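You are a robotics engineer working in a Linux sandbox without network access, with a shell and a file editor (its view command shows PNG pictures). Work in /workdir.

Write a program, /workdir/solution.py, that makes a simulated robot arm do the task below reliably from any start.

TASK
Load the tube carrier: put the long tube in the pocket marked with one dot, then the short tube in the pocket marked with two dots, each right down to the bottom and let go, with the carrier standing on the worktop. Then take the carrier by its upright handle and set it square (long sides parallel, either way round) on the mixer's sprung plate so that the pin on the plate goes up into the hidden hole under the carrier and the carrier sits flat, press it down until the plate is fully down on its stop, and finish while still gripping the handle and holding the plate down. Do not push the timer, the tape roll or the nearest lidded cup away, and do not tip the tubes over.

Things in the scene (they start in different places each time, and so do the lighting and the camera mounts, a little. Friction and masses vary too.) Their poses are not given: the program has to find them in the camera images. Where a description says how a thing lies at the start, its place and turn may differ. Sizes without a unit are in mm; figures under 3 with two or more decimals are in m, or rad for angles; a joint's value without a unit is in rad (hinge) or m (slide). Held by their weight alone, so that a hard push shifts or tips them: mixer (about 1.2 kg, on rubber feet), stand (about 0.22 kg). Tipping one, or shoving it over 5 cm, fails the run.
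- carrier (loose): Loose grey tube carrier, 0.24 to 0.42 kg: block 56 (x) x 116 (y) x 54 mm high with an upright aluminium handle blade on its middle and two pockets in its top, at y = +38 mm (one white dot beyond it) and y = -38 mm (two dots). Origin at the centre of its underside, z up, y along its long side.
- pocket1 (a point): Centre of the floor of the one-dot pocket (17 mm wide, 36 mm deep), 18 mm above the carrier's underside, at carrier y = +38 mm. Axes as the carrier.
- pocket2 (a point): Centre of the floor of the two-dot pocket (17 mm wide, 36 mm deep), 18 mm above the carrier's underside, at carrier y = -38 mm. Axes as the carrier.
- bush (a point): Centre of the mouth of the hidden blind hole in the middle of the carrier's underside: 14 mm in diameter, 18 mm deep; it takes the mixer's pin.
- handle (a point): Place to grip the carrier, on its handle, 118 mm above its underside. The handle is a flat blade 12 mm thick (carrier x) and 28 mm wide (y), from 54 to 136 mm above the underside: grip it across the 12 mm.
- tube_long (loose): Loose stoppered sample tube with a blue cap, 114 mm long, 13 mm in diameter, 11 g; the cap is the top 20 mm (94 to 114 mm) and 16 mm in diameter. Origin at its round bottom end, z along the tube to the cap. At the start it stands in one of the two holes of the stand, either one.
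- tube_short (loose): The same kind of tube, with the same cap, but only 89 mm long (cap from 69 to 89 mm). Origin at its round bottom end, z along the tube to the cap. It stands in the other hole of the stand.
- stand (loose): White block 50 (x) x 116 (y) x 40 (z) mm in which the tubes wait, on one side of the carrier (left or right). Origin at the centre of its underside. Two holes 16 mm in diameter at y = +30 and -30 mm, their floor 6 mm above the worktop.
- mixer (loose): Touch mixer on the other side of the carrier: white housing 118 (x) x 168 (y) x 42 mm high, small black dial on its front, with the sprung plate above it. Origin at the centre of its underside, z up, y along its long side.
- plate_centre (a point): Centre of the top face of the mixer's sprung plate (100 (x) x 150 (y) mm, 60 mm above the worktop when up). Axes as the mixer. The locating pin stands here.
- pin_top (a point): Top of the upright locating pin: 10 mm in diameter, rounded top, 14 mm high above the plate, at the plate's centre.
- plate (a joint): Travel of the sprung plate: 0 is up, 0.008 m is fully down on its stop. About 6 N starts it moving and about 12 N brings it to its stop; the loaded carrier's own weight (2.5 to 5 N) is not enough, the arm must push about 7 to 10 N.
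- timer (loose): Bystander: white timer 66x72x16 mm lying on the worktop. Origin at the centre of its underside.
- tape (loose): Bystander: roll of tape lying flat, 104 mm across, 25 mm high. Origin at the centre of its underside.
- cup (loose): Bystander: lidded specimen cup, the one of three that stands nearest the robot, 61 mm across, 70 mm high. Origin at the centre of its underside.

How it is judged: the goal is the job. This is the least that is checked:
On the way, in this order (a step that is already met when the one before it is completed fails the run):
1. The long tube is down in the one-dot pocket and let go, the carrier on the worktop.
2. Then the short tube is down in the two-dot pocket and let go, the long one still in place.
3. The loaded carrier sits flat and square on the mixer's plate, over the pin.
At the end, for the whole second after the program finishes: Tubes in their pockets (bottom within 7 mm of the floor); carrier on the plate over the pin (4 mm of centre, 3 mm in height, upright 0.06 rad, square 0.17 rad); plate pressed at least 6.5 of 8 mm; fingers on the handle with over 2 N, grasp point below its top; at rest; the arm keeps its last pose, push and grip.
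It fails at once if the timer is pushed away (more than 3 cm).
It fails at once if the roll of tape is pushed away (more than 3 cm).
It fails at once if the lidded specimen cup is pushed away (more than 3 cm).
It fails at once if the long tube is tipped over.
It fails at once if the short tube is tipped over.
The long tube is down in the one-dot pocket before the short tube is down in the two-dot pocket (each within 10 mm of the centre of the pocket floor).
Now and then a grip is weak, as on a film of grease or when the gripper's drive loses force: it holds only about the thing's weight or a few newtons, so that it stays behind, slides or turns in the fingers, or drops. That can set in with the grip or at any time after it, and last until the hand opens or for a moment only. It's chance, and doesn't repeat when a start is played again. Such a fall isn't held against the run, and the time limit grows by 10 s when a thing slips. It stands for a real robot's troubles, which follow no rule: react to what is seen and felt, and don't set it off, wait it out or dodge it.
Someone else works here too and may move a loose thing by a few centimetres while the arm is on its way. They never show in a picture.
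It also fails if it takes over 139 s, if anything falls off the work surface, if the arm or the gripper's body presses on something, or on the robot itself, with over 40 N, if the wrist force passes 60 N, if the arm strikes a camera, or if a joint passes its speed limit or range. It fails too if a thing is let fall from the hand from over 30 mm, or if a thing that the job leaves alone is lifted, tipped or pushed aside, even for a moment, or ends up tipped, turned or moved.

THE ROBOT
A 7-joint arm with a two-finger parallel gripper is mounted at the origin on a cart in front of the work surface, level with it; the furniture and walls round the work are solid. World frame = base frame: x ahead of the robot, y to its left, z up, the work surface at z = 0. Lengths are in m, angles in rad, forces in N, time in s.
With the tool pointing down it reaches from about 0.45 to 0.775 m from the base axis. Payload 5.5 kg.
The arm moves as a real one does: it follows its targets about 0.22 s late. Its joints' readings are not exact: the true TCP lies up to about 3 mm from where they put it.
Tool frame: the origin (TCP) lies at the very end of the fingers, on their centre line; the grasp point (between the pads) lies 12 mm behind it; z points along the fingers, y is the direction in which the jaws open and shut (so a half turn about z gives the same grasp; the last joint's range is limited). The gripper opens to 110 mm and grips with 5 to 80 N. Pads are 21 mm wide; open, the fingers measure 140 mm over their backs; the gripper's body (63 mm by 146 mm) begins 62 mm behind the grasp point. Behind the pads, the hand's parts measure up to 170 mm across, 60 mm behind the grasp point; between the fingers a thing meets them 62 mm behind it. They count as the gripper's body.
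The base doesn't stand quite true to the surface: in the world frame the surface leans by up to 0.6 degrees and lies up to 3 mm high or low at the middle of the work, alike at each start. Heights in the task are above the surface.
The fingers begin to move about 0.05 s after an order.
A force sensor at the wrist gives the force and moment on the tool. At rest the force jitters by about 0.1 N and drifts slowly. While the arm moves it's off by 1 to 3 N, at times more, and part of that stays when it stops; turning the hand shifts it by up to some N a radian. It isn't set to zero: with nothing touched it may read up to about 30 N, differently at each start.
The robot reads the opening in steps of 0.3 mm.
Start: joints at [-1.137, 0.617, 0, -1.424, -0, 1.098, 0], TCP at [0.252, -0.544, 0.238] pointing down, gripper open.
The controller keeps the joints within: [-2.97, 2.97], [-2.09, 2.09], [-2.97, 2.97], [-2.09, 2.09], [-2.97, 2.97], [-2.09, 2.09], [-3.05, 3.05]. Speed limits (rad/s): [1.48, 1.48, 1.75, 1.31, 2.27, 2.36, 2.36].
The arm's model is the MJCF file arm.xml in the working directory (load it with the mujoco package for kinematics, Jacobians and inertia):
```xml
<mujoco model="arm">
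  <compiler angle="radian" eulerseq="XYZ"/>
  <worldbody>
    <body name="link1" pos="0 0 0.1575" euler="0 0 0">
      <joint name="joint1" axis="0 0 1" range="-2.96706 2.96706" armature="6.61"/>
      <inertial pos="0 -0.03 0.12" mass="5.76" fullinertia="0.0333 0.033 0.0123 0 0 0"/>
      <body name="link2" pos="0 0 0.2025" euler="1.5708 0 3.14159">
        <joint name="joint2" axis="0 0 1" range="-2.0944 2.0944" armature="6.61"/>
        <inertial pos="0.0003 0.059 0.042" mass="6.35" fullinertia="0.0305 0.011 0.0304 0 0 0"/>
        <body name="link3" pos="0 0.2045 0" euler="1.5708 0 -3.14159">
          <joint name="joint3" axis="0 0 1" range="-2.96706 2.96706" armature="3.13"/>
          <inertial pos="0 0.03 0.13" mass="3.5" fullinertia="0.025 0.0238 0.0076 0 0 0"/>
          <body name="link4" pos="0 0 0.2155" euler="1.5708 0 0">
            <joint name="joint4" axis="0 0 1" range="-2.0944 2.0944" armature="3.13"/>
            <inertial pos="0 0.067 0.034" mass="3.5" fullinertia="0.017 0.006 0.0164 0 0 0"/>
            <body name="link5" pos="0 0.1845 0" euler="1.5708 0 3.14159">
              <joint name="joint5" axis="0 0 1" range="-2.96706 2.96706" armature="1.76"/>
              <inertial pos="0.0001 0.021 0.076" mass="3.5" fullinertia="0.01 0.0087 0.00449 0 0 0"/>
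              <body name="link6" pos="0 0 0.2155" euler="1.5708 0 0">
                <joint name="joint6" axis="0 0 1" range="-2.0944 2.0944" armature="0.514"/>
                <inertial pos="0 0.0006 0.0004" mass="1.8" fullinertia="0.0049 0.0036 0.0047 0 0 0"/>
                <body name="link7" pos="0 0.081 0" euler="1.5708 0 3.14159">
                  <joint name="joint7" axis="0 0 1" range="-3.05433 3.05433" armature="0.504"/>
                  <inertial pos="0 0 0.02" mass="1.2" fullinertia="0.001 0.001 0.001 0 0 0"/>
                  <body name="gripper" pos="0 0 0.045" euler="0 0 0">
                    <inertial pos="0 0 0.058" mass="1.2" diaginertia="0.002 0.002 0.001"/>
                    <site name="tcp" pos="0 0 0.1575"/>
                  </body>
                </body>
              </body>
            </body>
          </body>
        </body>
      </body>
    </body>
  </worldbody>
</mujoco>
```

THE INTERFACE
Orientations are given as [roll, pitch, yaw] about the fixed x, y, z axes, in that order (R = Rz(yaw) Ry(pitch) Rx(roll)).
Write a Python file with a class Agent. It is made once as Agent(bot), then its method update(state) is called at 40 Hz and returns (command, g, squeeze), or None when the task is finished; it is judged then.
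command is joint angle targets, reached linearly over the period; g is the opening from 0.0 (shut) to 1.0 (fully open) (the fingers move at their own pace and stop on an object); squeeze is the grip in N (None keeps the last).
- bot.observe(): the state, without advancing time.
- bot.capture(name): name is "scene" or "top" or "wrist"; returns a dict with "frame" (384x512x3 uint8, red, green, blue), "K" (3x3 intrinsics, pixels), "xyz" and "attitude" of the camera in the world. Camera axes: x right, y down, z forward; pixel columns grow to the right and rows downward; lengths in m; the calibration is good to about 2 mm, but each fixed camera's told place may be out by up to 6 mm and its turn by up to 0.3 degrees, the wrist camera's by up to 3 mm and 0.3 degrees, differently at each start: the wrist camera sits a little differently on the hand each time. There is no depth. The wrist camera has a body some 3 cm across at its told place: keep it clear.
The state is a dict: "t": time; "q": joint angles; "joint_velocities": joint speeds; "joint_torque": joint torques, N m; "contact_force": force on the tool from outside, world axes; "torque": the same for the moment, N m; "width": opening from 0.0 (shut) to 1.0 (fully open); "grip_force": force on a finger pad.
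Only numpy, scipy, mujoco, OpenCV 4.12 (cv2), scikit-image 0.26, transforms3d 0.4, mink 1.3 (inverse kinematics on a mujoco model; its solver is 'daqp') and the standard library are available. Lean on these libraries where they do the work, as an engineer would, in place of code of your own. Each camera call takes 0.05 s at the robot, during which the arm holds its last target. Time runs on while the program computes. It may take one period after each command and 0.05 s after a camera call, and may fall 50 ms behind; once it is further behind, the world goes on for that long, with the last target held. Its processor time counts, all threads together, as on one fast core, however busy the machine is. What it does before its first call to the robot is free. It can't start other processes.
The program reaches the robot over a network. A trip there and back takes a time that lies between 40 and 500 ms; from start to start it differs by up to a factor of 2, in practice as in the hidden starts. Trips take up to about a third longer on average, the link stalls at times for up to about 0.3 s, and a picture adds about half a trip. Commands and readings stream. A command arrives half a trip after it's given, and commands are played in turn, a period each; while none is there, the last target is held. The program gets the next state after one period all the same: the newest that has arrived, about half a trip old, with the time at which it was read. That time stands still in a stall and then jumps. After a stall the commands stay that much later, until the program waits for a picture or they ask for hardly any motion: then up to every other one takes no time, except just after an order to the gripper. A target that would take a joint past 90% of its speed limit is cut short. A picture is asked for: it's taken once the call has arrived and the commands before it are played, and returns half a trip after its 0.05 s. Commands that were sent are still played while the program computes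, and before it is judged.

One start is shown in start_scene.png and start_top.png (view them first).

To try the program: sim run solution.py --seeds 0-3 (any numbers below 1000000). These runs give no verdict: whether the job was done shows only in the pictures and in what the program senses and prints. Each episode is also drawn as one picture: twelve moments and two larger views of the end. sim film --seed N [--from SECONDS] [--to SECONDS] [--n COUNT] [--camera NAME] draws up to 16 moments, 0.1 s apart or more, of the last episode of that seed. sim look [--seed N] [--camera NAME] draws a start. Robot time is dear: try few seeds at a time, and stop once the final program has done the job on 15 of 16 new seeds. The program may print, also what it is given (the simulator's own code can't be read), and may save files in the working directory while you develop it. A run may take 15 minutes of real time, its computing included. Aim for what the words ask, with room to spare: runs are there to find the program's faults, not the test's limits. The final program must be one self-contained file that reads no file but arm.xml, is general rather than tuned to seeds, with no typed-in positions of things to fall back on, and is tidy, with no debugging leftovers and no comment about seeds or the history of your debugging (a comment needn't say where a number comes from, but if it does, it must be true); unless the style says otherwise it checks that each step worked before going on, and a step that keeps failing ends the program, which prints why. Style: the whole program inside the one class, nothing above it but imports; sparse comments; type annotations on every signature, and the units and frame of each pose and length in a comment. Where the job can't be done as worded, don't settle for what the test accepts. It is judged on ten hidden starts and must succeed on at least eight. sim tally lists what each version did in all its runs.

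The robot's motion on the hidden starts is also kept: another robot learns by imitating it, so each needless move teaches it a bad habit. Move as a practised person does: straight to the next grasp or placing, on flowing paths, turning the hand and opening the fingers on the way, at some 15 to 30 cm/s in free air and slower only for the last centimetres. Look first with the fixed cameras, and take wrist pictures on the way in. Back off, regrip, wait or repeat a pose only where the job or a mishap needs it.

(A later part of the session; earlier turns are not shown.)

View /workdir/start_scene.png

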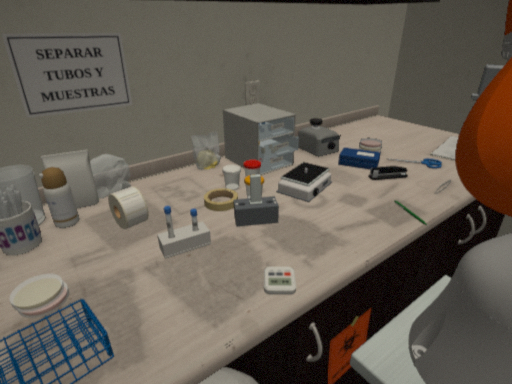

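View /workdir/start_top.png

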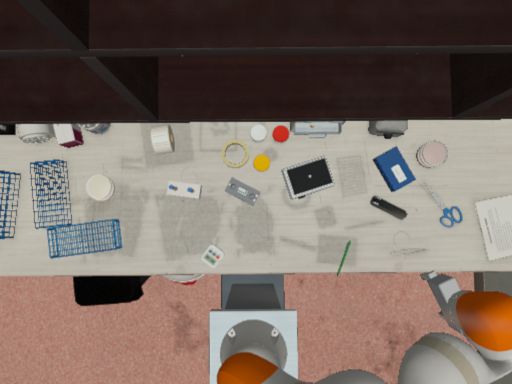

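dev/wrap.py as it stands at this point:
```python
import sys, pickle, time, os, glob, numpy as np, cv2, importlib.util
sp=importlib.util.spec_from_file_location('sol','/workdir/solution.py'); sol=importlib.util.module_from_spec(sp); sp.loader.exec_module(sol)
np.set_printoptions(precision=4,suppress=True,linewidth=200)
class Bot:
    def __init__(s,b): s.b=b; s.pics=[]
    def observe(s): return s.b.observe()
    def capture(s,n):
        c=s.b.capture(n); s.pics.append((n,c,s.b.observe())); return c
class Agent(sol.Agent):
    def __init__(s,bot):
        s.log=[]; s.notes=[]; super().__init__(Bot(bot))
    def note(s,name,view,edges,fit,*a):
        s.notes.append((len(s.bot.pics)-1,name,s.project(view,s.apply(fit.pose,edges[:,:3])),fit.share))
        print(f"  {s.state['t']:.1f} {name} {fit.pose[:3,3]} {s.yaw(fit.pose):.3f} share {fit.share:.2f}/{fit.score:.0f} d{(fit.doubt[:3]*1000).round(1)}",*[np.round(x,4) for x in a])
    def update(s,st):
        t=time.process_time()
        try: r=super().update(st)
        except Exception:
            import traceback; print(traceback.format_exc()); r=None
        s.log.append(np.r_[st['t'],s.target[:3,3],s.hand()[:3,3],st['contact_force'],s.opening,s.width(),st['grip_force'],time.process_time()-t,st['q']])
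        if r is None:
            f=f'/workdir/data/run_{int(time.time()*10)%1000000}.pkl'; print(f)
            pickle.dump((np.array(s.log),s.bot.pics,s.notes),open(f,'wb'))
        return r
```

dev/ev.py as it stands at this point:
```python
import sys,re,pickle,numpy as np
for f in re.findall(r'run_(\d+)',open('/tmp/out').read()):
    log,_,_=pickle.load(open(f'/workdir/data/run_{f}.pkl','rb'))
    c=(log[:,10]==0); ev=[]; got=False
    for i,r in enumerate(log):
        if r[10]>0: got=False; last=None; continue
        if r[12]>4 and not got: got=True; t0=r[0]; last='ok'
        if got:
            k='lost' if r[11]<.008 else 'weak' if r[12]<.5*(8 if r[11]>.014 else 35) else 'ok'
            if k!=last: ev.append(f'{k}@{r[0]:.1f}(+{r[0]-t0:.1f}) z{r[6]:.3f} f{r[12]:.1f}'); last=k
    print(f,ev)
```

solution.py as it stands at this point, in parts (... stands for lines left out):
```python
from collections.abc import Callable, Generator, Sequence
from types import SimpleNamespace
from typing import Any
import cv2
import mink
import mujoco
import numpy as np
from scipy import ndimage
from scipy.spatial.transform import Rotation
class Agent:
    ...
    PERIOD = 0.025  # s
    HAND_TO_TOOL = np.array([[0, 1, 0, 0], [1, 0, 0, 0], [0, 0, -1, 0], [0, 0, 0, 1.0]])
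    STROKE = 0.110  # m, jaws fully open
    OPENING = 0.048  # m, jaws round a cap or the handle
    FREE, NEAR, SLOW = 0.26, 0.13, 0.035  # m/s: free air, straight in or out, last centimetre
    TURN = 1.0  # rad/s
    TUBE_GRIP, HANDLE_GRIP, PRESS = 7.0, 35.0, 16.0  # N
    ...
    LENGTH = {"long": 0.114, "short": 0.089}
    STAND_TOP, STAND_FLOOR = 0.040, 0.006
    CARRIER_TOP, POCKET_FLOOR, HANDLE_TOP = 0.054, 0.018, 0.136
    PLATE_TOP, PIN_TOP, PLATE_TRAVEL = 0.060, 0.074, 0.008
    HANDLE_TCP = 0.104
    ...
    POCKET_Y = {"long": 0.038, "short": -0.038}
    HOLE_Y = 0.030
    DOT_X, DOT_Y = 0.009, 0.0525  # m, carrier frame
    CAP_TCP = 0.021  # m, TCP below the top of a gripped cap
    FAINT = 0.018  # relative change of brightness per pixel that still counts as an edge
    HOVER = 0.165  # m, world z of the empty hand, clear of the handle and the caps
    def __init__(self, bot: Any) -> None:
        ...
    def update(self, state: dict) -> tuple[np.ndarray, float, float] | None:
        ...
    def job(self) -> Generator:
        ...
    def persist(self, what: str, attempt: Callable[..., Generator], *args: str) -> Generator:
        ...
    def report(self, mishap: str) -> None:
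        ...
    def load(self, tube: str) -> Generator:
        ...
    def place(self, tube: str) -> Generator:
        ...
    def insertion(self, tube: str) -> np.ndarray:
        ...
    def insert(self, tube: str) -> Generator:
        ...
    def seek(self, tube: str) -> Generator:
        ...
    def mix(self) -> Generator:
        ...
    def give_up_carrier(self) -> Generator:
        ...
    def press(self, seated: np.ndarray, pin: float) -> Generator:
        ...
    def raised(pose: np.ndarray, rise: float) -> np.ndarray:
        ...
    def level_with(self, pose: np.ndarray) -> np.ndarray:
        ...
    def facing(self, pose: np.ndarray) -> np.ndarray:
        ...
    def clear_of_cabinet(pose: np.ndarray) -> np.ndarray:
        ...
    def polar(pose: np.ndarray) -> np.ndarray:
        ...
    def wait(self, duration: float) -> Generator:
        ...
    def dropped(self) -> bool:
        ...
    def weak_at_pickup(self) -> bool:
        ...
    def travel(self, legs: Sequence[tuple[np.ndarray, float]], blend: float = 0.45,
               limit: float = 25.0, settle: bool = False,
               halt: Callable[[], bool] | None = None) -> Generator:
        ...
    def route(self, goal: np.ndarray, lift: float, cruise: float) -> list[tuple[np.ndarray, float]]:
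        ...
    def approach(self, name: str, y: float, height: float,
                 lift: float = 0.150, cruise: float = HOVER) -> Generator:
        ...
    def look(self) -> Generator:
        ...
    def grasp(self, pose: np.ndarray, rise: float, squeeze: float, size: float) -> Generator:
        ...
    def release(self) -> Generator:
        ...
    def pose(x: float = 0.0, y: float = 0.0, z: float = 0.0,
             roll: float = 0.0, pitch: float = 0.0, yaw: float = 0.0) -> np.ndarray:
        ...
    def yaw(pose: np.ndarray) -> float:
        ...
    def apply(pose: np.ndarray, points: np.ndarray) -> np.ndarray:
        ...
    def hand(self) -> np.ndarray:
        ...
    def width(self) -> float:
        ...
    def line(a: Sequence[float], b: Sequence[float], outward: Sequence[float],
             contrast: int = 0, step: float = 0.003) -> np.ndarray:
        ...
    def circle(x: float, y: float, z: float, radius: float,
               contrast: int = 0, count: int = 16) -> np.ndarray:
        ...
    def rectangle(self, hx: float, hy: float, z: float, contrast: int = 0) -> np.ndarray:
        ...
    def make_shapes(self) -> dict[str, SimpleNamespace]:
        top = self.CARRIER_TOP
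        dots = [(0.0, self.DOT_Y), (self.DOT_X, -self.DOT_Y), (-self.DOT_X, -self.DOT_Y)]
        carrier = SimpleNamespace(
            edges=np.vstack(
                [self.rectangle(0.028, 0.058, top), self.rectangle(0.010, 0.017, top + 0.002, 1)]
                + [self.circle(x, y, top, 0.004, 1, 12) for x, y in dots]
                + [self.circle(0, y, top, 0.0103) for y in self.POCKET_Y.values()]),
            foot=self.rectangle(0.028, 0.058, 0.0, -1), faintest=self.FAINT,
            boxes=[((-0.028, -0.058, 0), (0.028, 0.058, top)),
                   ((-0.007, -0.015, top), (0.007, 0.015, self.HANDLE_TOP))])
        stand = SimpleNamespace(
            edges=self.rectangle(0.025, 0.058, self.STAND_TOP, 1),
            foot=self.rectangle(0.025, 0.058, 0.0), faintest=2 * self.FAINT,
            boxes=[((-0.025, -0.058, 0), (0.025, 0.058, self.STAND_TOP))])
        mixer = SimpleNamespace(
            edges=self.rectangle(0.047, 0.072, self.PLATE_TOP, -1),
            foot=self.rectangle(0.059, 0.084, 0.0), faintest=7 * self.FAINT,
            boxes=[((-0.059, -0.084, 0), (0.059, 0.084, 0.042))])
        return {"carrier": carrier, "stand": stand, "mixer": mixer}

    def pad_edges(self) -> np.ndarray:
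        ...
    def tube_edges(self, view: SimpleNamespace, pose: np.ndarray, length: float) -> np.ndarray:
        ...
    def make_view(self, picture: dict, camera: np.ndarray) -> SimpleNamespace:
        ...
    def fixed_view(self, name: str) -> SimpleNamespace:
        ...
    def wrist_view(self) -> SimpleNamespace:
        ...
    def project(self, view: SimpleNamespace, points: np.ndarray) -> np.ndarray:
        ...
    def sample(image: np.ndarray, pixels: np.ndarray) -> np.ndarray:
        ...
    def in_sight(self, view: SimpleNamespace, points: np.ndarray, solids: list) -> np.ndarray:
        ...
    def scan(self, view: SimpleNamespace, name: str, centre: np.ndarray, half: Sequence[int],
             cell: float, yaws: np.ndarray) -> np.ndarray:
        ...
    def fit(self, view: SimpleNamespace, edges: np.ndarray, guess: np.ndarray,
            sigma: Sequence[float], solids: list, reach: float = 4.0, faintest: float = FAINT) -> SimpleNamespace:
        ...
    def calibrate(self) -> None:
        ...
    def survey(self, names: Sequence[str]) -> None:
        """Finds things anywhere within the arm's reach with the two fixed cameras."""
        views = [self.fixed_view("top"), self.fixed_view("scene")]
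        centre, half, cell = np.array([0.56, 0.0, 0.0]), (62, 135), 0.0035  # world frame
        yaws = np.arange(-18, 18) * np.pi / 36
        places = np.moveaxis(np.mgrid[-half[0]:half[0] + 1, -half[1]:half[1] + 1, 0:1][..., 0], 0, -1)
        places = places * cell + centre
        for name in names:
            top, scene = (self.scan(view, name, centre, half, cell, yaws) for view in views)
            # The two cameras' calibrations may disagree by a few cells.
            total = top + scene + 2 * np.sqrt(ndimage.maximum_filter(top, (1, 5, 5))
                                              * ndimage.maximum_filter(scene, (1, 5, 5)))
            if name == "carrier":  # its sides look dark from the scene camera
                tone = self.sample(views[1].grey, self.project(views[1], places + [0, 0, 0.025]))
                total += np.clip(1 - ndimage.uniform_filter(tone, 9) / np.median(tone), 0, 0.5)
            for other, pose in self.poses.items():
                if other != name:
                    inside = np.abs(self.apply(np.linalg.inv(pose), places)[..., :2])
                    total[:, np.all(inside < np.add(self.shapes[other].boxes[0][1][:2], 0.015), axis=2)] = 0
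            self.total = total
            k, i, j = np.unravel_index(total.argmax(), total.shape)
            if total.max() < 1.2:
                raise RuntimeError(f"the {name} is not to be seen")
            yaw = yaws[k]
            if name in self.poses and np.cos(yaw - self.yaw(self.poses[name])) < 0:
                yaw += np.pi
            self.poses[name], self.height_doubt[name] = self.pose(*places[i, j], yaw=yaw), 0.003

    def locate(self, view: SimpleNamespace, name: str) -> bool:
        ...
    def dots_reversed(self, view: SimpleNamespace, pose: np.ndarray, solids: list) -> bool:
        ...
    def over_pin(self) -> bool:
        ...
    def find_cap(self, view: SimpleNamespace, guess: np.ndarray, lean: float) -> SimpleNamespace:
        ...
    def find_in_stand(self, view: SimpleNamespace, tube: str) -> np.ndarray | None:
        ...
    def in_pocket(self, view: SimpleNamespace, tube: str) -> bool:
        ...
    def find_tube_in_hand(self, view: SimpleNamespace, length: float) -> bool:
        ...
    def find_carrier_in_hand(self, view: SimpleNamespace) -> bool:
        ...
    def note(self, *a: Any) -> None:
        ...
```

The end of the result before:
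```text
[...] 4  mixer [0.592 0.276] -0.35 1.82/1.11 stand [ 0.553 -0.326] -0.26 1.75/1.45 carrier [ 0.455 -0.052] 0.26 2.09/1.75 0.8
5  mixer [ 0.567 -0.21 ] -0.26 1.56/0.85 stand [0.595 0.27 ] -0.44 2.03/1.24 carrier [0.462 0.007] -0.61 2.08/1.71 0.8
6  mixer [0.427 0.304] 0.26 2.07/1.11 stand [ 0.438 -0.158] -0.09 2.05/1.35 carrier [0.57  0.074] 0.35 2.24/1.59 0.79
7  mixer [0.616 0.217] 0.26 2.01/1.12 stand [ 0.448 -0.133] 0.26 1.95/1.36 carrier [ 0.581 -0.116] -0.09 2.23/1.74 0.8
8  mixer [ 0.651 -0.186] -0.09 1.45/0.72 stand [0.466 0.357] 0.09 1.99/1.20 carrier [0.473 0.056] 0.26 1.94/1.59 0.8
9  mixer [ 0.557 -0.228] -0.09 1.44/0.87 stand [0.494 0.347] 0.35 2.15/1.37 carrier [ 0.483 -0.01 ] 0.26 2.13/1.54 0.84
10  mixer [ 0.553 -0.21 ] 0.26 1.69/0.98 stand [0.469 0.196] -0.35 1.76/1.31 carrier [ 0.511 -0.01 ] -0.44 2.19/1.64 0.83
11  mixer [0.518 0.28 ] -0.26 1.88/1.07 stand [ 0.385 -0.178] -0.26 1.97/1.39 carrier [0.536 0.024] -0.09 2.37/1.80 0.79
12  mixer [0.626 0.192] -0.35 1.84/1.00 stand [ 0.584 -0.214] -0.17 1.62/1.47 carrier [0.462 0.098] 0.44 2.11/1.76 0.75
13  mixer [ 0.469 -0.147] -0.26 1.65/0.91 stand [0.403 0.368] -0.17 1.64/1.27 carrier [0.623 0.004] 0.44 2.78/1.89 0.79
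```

```bash
cd /workdir; sed -i 's/faintest=2 \* self.FAINT/faintest=self.FAINT/; s/total.max() < 1.2/total.max() < 1.0/' solution.py; sim run dev/wrap.py --seeds 8,11-15 > /tmp/out; grep -v -e drawn /tmp/out | awk '!/ cap / || /share (0.[5-9]|1)/' ; python dev/ev.py
```

```text
seed 8: ran (40.6 s, 0.98 s of it while the program computed)
  peaks (forces smoothed over 0.04 s; joint_speed as a share of its limit): {'wrist_N': 20.82, 'joint_speed': 0.32}; upsets: ['carrier was moved 16 mm at 14.3 s']
  printed:
      7.8 stand [ 0.4893  0.3502 -0.002 ] 0.399 share 0.96/65 d[0.1 0.2 0.4] 0.7805
      7.8 cap [0.4779 0.3775 0.1181] 0.399 share 1.00/35 d[0.1 0.3 0.5] 0.6721 [ 0.0003 -0.0003  0.0001]
      7.8 cap [0.501  0.3227 0.0931] 0.399 share 1.00/37 d[0.1 0.2 0.5] 0.7078 [0.0001 0.0001 0.0001]
      dots 60.74971008300781
      13.0 carrier [ 0.4787 -0.0052 -0.0001] 0.266 share 0.78/58 d[0.1 0.1 0.7] 0.5181
      13.0 held [0.4747 0.0307 0.262 ] 0.264 share 0.90/64 d[0.1 0.3 0.6] 1 [ 0.0063 -0.001 ] [-0.      0.0002  0.0209]
      dots 60.981048583984375
      14.8 carrier [ 0.4877  0.0083 -0.0002] 0.264 share 0.70/48 d[0.1 0.1 0.4] 0.4501
      14.8 held [0.4686 0.0316 0.1877] 0.266 share 0.89/62 d[0.1 0.3 0.6] 1 [ 0.0058 -0.0025] [-0.0001  0.0004  0.0207]
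      20.1 stand [ 0.4893  0.3503 -0.0022] 0.399 share 1.00/69 d[0.1 0.1 0.3] 0.8251
      20.1 cap [0.501  0.3229 0.093 ] 0.399 share 1.00/36 d[0.1 0.2 0.5] 0.7241 [0.     0.0002 0.0002]
      25.2 carrier [ 0.4871  0.008  -0.0002] 0.265 share 0.69/41 d[0.3 0.2 0.6] 0.4111
      25.2 held [ 0.4991 -0.0242  0.2367] 0.266 share 0.80/49 d[0.1 0.4 0.6] 1 [-0.0127  0.0029] [-0.0001 -0.0002  0.0209]
      29.9 carrier [ 0.4874  0.0085 -0.0002] 0.264 share 0.66/55 d[0.1 0.1 0.3] 0.5795
      29.9 cap [0.4776 0.0443 0.1318] 0.264 share 1.00/32 d[0.1 0.3 0.5] 0.6464 [ 0.0001 -0.0008  0.0001]
      29.9 cap [ 0.4975 -0.0273  0.1068] 0.264 share 0.79/26 d[0.1 0.2 0.5] 0.7086 [0.0002 0.0009 0.0001]
      34.7 mixer [ 0.5465 -0.2174  0.0015] -0.086 share 1.00/63 d[0.2 0.1 0.9] 0.335
      34.7 heldc [ 0.5559 -0.2228  0.2007] -0.080 share 0.77/50 d[0.2 0.7 0.6] 57 [0.0062 0.0004] [-0.0002  0.0008 -0.1092]
      free 0.001684218943306337 z -0.00716478679306828 here -0.006512061112533218 push 21.134863445917638
      39.0 mixer [ 0.5467 -0.2173 -0.0066] -0.084 share 1.00/89 d[0.1 0.1 0.3] 0.4893
      offset [ 0.0001 -0.0003  0.0536] -0.0021326609228555027
    Done: the loaded carrier holds the plate down.
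    /workdir/data/run_183139.pkl
seed 11: ran (43.47 s, 0.88 s of it while the program computed)
  peaks (forces smoothed over 0.04 s; joint_speed as a share of its limit): {'wrist_N': 18.73, 'joint_speed': 0.4}
  printed:
      8.2 stand [ 0.4098  0.3651 -0.0023] -0.189 share 0.95/57 d[0.1 0.1 0.4] 0.6389
      8.2 cap [0.4039 0.336  0.1178] -0.189 share 0.98/36 d[0.1 0.2 0.5] 0.6674 [-0.0003  0.0004  0.0001]
      8.2 cap [0.4152 0.3942 0.0927] -0.189 share 0.98/37 d[0.1 0.3 0.5] 0.6462 [-0.0003 -0.0004  0.0001]
      dots 199.00292587280273
      13.6 carrier [ 0.6286  0.0022 -0.0001] 0.418 share 0.88/123 d[0.1 0.1 0.5] 0.7496
      13.6 held [0.606  0.0416 0.2623] 0.427 share 0.81/54 d[0.1 0.3 0.6] 1 [0.0075 0.0025] [ 0.0002 -0.001   0.0214]
      dots 101.70989990234375
      15.5 carrier [ 0.6287  0.0029 -0.0001] 0.418 share 0.89/99 d[0.1 0.1 0.3] 0.6582
      15.5 held [0.6132 0.0368 0.189 ] 0.418 share 0.86/54 d[0.1 0.3 0.5] 1 [0.0104 0.0025] [ 0.0002 -0.0011  0.0216]
      21.1 stand [ 0.4097  0.3651 -0.0025] -0.189 share 0.95/56 d[0.1 0.1 0.3] 0.6611
      21.1 cap [0.4151 0.394  0.0926] -0.189 share 0.98/37 d[0.1 0.3 0.5] 0.6534 [-0.0002 -0.0006  0.0001]
      26.9 carrier [ 0.6279  0.0022 -0.0001] 0.418 share 0.80/71 d[0.1 0.2 0.5] 0.6107
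      26.9 held [ 0.6351 -0.026   0.2374] 0.410 share 0.82/42 d[0.1 0.3 0.6] 1 [ 0.0102 -0.0028] [ 0.0001 -0.0002  0.0215]
      31.6 carrier [0.6281 0.0033 0.0002] 0.418 share 0.81/96 d[0.1 0.1 0.3] 0.7889
      31.6 cap [0.6132 0.0373 0.1323] 0.418 share 0.94/31 d[0.1 0.3 0.5] 0.6141 [ 0.0006 -0.0007  0.0001]
      31.6 cap [ 0.6441 -0.0323  0.1073] 0.418 share 0.83/24 d[0.1 0.1 0.5] 0.7366 [ 0.0006 -0.0008  0.    ]
      36.4 mixer [ 0.4732 -0.1469  0.0009] -0.252 share 1.00/76 d[0.1 0.1 0.5] 0.3801
      36.4 heldc [ 0.4722 -0.1448  0.207 ] -0.247 share 0.77/53 d[0.2 0.6 0.4] 1 [-0.0076  0.0001] [ 0.     -0.0007 -0.103 ]
      free 0.0018282759605182386 z -0.007348662640863657 here -0.00689890403327581 push 19.24828756063494
      41.9 mixer [ 0.4737 -0.1469 -0.007 ] -0.250 share 1.00/91 d[0.1 0.1 0.3] 0.5109
      offset [-0.0002 -0.      0.0529] -0.001603990402718497
    Done: the loaded carrier holds the plate down.
    /workdir/data/run_183133.pkl
seed 12: ran (35.42 s, 0.98 s of it while the program computed)
  peaks (forces smoothed over 0.04 s; joint_speed as a share of its limit): {'wrist_N': 15.95, 'joint_speed': 0.39}
  printed:
      4.4 stand [ 0.3848 -0.1791  0.0013] -0.246 share 0.99/63 d[0.1 0.1 0.4] 0.7522
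      4.4 cap [ 0.3914 -0.1503  0.1214] -0.246 share 0.98/35 d[0.1 0.3 0.5] 0.7162 [-0.0006 -0.0003  0.0001]
      4.4 cap [ 0.3771 -0.2081  0.0965] -0.246 share 0.98/35 d[0.1 0.2 0.5] 0.7399 [-0.0004  0.0001  0.0001]
      dots 82.13933563232422
      8.8 carrier [ 0.5355  0.0202 -0.0005] -0.065 share 0.90/89 d[0.1 0.2 0.6] 0.599
      8.8 held [0.537  0.0581 0.262 ] -0.090 share 0.94/65 d[0.1 0.3 0.5] 1 [ 0.0095 -0.0055] [-0.0001  0.      0.021 ]
      dots 81.20930480957031
      10.3 carrier [ 0.5351  0.0204 -0.0002] -0.065 share 0.88/74 d[0.1 0.1 0.3] 0.5728
      10.3 held [0.5379 0.0581 0.1876] -0.065 share 0.90/60 d[0.1 0.3 0.5] 1 [ 0.0118 -0.0049] [-0.0001 -0.      0.021 ]
      dots 80.72352600097656
      13.2 carrier [0.5348 0.0207 0.0002] -0.065 share 0.85/64 d[0.1 0.1 0.3] 0.5352
      15.9 stand [ 0.3847 -0.179   0.0013] -0.246 share 1.00/63 d[0.1 0.1 0.3] 0.7914
      15.9 cap [ 0.3771 -0.208   0.0965] -0.246 share 0.94/33 d[0.1 0.2 0.5] 0.7605 [-0.0003  0.0001  0.0002]
      20.2 carrier [0.5347 0.0205 0.0001] -0.064 share 0.90/55 d[0.2 0.2 0.5] 0.4882
      20.2 held [ 0.53   -0.0218  0.237 ] -0.069 share 0.93/54 d[0.1 0.3 0.6] 1 [0.0089 0.001 ] [-0.0001 -0.0002  0.0209]
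      23.4 carrier [0.5342 0.0213 0.0002] -0.065 share 0.70/28 d[0.2 0.2 0.4] 0.3197
      25.3 carrier [ 0.5347  0.0207 -0.0002] -0.065 share 0.85/87 d[0.1 0.1 0.3] 0.696
      25.3 cap [0.5366 0.0573 0.132 ] -0.065 share 0.98/32 d[0.1 0.3 0.5] 0.6831 [-0.0005 -0.0013  0.0001]
      25.3 cap [ 0.5326 -0.0176  0.1069] -0.065 share 0.70/20 d[0.1 0.2 0.5] 0.7669 [ 0.0003 -0.0005  0.0001]
      29.6 mixer [ 0.5169  0.2758 -0.0022] -0.266 share 1.00/90 d[0.1 0.1 0.4] 0.4691
      29.6 heldc [0.5193 0.2759 0.2069] -0.257 share 0.88/62 d[0.2 0.6 0.4] 1 [-0.0061 -0.0006] [ 0.0002 -0.0003 -0.1029]
      free 0.002055148707487825 z -0.006940268958840371 here -0.0064612628826162255 push 18.544248260213212
      33.9 mixer [ 0.5169  0.2759 -0.0101] -0.266 share 1.00/90 d[0.1 0.1 0.3] 0.5089
      offset [0.0001 0.0002 0.0534] 0.0002678236638318579
    Done: the loaded carrier holds the plate down.
    /workdir/data/run_183099.pkl
seed 13: ran (38.66 s, 0.94 s of it while the program computed)
  peaks (forces smoothed over 0.04 s; joint_speed as a share of its limit): {'wrist_N': 15.72, 'joint_speed': 0.64}; upsets: ['carrier was moved 32 mm at 9.2 s']
  printed:
      5.3 stand [ 0.5749 -0.2115  0.0018] -0.184 share 0.96/62 d[0.1 0.1 0.4] 0.7122
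      5.3 cap [ 0.5804 -0.1823  0.122 ] -0.184 share 1.00/36 d[0.1 0.3 0.5] 0.6285 [ 0.     -0.0003  0.0001]
      5.3 cap [ 0.5696 -0.241   0.0969] -0.184 share 0.92/31 d[0.1 0.2 0.5] 0.5817 [0.0002 0.     0.0001]
      dots 179.09505462646484
      10.3 carrier [ 0.4407  0.0677 -0.0025] 0.376 share 0.85/93 d[0.2 0.2 0.7] 0.5978
      dots 179.7232208251953
      11.8 carrier [ 0.4409  0.068  -0.0023] 0.379 share 0.75/72 d[0.1 0.2 0.5] 0.5754
      11.8 held [0.4283 0.1054 0.2599] 0.381 share 0.93/60 d[0.1 0.3 0.5] 1 [ 0.0055 -0.0019] [0.     0.0002 0.0211]
      dots 80.54692840576172
      13.4 carrier [ 0.4409  0.0684 -0.0016] 0.377 share 0.75/62 d[0.1 0.2 0.4] 0.5284
      13.4 held [0.4269 0.1032 0.1858] 0.379 share 0.89/55 d[0.1 0.3 0.5] 1 [ 0.0084 -0.0021] [-0.      0.0001  0.0213]
      18.6 stand [ 0.5749 -0.2114  0.0018] -0.183 share 1.00/64 d[0.1 0.1 0.3] 0.7261
      18.6 cap [ 0.5695 -0.2408  0.0969] -0.183 share 0.90/29 d[0.1 0.1 0.5] 0.5984 [0.     0.0001 0.0001]
      23.5 carrier [ 0.44    0.0684 -0.0016] 0.378 share 0.90/51 d[0.2 0.2 0.5] 0.4647
      23.5 held [0.4591 0.0277 0.2358] 0.362 share 0.86/42 d[0.1 0.3 0.6] 1 [0.0087 0.001 ] [-0.     -0.0003  0.0213]
      28.0 carrier [ 0.4404  0.0686 -0.0013] 0.377 share 0.80/72 d[0.1 0.2 0.3] 0.7013
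      28.0 cap [0.427  0.1033 0.1308] 0.377 share 1.00/32 d[0.1 0.3 0.5] 0.6441 [ 0.0006 -0.0006  0.0001]
      28.0 cap [0.4548 0.0328 0.1057] 0.377 share 0.74/21 d[0.1 0.2 0.5] 0.7024 [ 0.0004 -0.0005  0.    ]
      32.4 mixer [ 0.6168  0.1914 -0.0012] -0.343 share 1.00/78 d[0.1 0.1 0.4] 0.3332
      32.4 heldc [0.6226 0.1898 0.2069] -0.329 share 0.86/58 d[0.2 0.6 0.4] 1 [-0.0029  0.0006] [-0.0002  0.0001 -0.103 ]
      free 0.001247857189321716 z -0.007712698000485637 here -0.007174407047664727 push 17.721125754458946
      37.1 mixer [ 0.6169  0.1914 -0.0092] -0.342 share 1.00/88 d[0.1 0.1 0.3] 0.4986
      offset [-0.0001  0.      0.0527] -0.0009698283004146704
    Done: the loaded carrier holds the plate down.
    /workdir/data/run_183100.pkl
seed 14: ran (37.24 s, 0.89 s of it while the program computed)
  peaks (forces smoothed over 0.04 s; joint_speed as a share of its limit): {'wrist_N': 15.84, 'joint_speed': 0.59}
  printed:
      5.2 stand [ 0.5873 -0.3479  0.003 ] 0.289 share 0.97/59 d[0.1 0.1 0.4] 0.7418
      5.2 cap [ 0.5787 -0.3195  0.1231] 0.289 share 1.00/34 d[0.1 0.3 0.5] 0.4124 [-0.     -0.0004  0.0002]
      5.2 cap [ 0.5957 -0.3766  0.0981] 0.289 share 0.94/30 d[0.1 0.2 0.5] 0.3726 [-0.0001  0.      0.0001]
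      dots 153.54555892944336
      9.9 carrier [ 0.4679 -0.1312  0.0004] 0.086 share 0.84/85 d[0.1 0.1 0.6] 0.6384
      9.9 held [ 0.4687 -0.0917  0.262 ] 0.092 share 0.93/56 d[0.1 0.4 0.6] 1 [ 0.0082 -0.0034] [-0.      0.0001  0.0209]
      dots 71.68921661376953
      11.7 carrier [ 0.4676 -0.1309  0.0007] 0.086 share 0.82/73 d[0.1 0.1 0.3] 0.6032
      11.7 held [ 0.4646 -0.0934  0.189 ] 0.086 share 0.83/47 d[0.1 0.3 0.6] 1 [ 0.007  -0.0032] [-0.0001  0.      0.021 ]
      16.6 stand [ 0.5872 -0.3479  0.0028] 0.289 share 1.00/60 d[0.1 0.1 0.3] 0.7749
      16.6 cap [ 0.5956 -0.3766  0.098 ] 0.289 share 0.90/28 d[0.1 0.2 0.5] 0.3756 [-0.0001  0.0001  0.0001]
      21.2 carrier [ 0.4672 -0.1306  0.0006] 0.087 share 0.88/57 d[0.2 0.2 0.5] 0.4897
      21.2 held [ 0.4739 -0.1727  0.2379] 0.092 share 0.77/33 d[0.1 0.4 0.6] 1 [ 0.0058 -0.0004] [-0.0001 -0.0004  0.0211]
      25.8 carrier [ 0.4673 -0.1305  0.0006] 0.087 share 0.78/79 d[0.1 0.1 0.3] 0.7162
      25.8 cap [ 0.4639 -0.0937  0.1328] 0.087 share 0.96/33 d[0.1 0.3 0.5] 0.4693 [-0.0001 -0.001   0.0002]
      25.8 cap [ 0.4701 -0.1685  0.1076] 0.087 share 0.77/20 d[0.1 0.2 0.5] 0.5144 [-0.0005 -0.0001  0.    ]
      30.9 mixer [ 0.6003  0.1862 -0.0011] 0.156 share 1.00/87 d[0.1 0.1 0.4] 0.4012
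      30.9 heldc [0.6014 0.1878 0.2065] 0.173 share 0.86/56 d[0.2 0.6 0.4] 1 [-0.0031 -0.0006] [ 0.0002  0.     -0.1033]
      free 0.0012241393878154039 z -0.007746004891964567 here -0.0072183865506481315 push 17.920662655891267
      35.7 mixer [ 0.6002  0.1862 -0.009 ] 0.157 share 1.00/86 d[0.1 0.1 0.3] 0.4352
      offset [0.0002 0.0001 0.0527] -0.0006120487880161144
    Done: the loaded carrier holds the plate down.
    /workdir/data/run_183408.pkl
seed 15: ran (35.91 s, 0.78 s of it while the program computed)
  peaks (forces smoothed over 0.04 s; joint_speed as a share of its limit): {'wrist_N': 14.32, 'joint_speed': 0.6}
  printed:
      6.3 stand [ 0.4747  0.2165 -0.0011] -0.520 share 0.95/67 d[0.1 0.1 0.4] 0.764
      6.3 cap [0.4589 0.1909 0.119 ] -0.520 share 0.78/27 d[0.1 0.2 0.5] 0.5498 [-0.0008  0.0004  0.0001]
      6.3 cap [0.4886 0.242  0.094 ] -0.520 share 1.00/33 d[0.1 0.3 0.5] 0.5324 [-0.001  -0.0005  0.0001]
      dots 109.74576950073242
      10.5 carrier [ 0.4818 -0.0176 -0.0007] -0.028 share 0.75/60 d[0.1 0.2 0.8] 0.4929
      10.5 held [0.4795 0.0293 0.2617] -0.027 share 0.98/64 d[0.1 0.3 0.5] 1 [ 0.013 -0.004] [-0.0001 -0.0011  0.0207]
      dots 45.11048889160156
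      12.1 carrier [ 0.4812 -0.0167 -0.0003] -0.029 share 0.64/40 d[0.1 0.1 0.4] 0.3856
      12.1 held [0.4827 0.0204 0.1868] -0.028 share 0.89/56 d[0.1 0.3 0.6] 1 [ 0.0163 -0.005 ] [-0.0001 -0.0012  0.0208]
      16.4 stand [ 0.4744  0.2165 -0.0013] -0.520 share 0.95/68 d[0.1 0.1 0.3] 0.7556
      16.4 cap [0.4884 0.2419 0.0938] -0.520 share 0.98/32 d[0.1 0.3 0.5] 0.5412 [-0.0009 -0.0006  0.0001]
      20.9 carrier [ 0.4807 -0.017  -0.0003] -0.027 share 0.56/35 d[0.4 0.2 0.6] 0.4037
      20.9 held [ 0.4814 -0.0504  0.2366] -0.038 share 0.86/49 d[0.1 0.3 0.6] 1 [ 0.0068 -0.0066] [-0.0001 -0.      0.021 ]
      25.1 carrier [ 0.4808 -0.016  -0.0002] -0.028 share 0.64/52 d[0.1 0.1 0.4] 0.4828
      25.1 cap [0.4816 0.0203 0.132 ] -0.028 share 0.98/30 d[0.1 0.3 0.5] 0.5677 [-0.0003 -0.0016  0.0001]
      25.1 cap [ 0.4801 -0.0541  0.1069] -0.028 share 0.57/17 d[0.1 0.2 0.5] 0.6239 [ 0.0004 -0.0001  0.0001]
      29.5 mixer [ 0.6087 -0.2758  0.0023] -0.105 share 1.00/90 d[0.1 0.1 0.3] 0.469
      29.5 heldc [ 0.6103 -0.2647  0.2063] -0.086 share 0.86/58 d[0.2 0.6 0.4] 1 [-0.0072 -0.0003] [ 0.0001 -0.0009 -0.1035]
      free 0.001143732806848291 z -0.007968097971983034 here -0.007379012339446017 push 16.820236444407527
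      34.5 mixer [ 0.6084 -0.2752 -0.0055] -0.104 share 1.00/86 d[0.1 0.1 0.2] 0.4563
      offset [ 0.0007 -0.0005  0.0524] -0.00047853915497697005
    Done: the loaded carrier holds the plate down.
    /workdir/data/run_183416.pkl
6 run
183139 []
183133 []
183099 ['weak@8.9(+2.7) z0.241 f2.0', 'weak@20.9(+3.3) z0.205 f3.1']
183100 []
183408 []
183416 []
```

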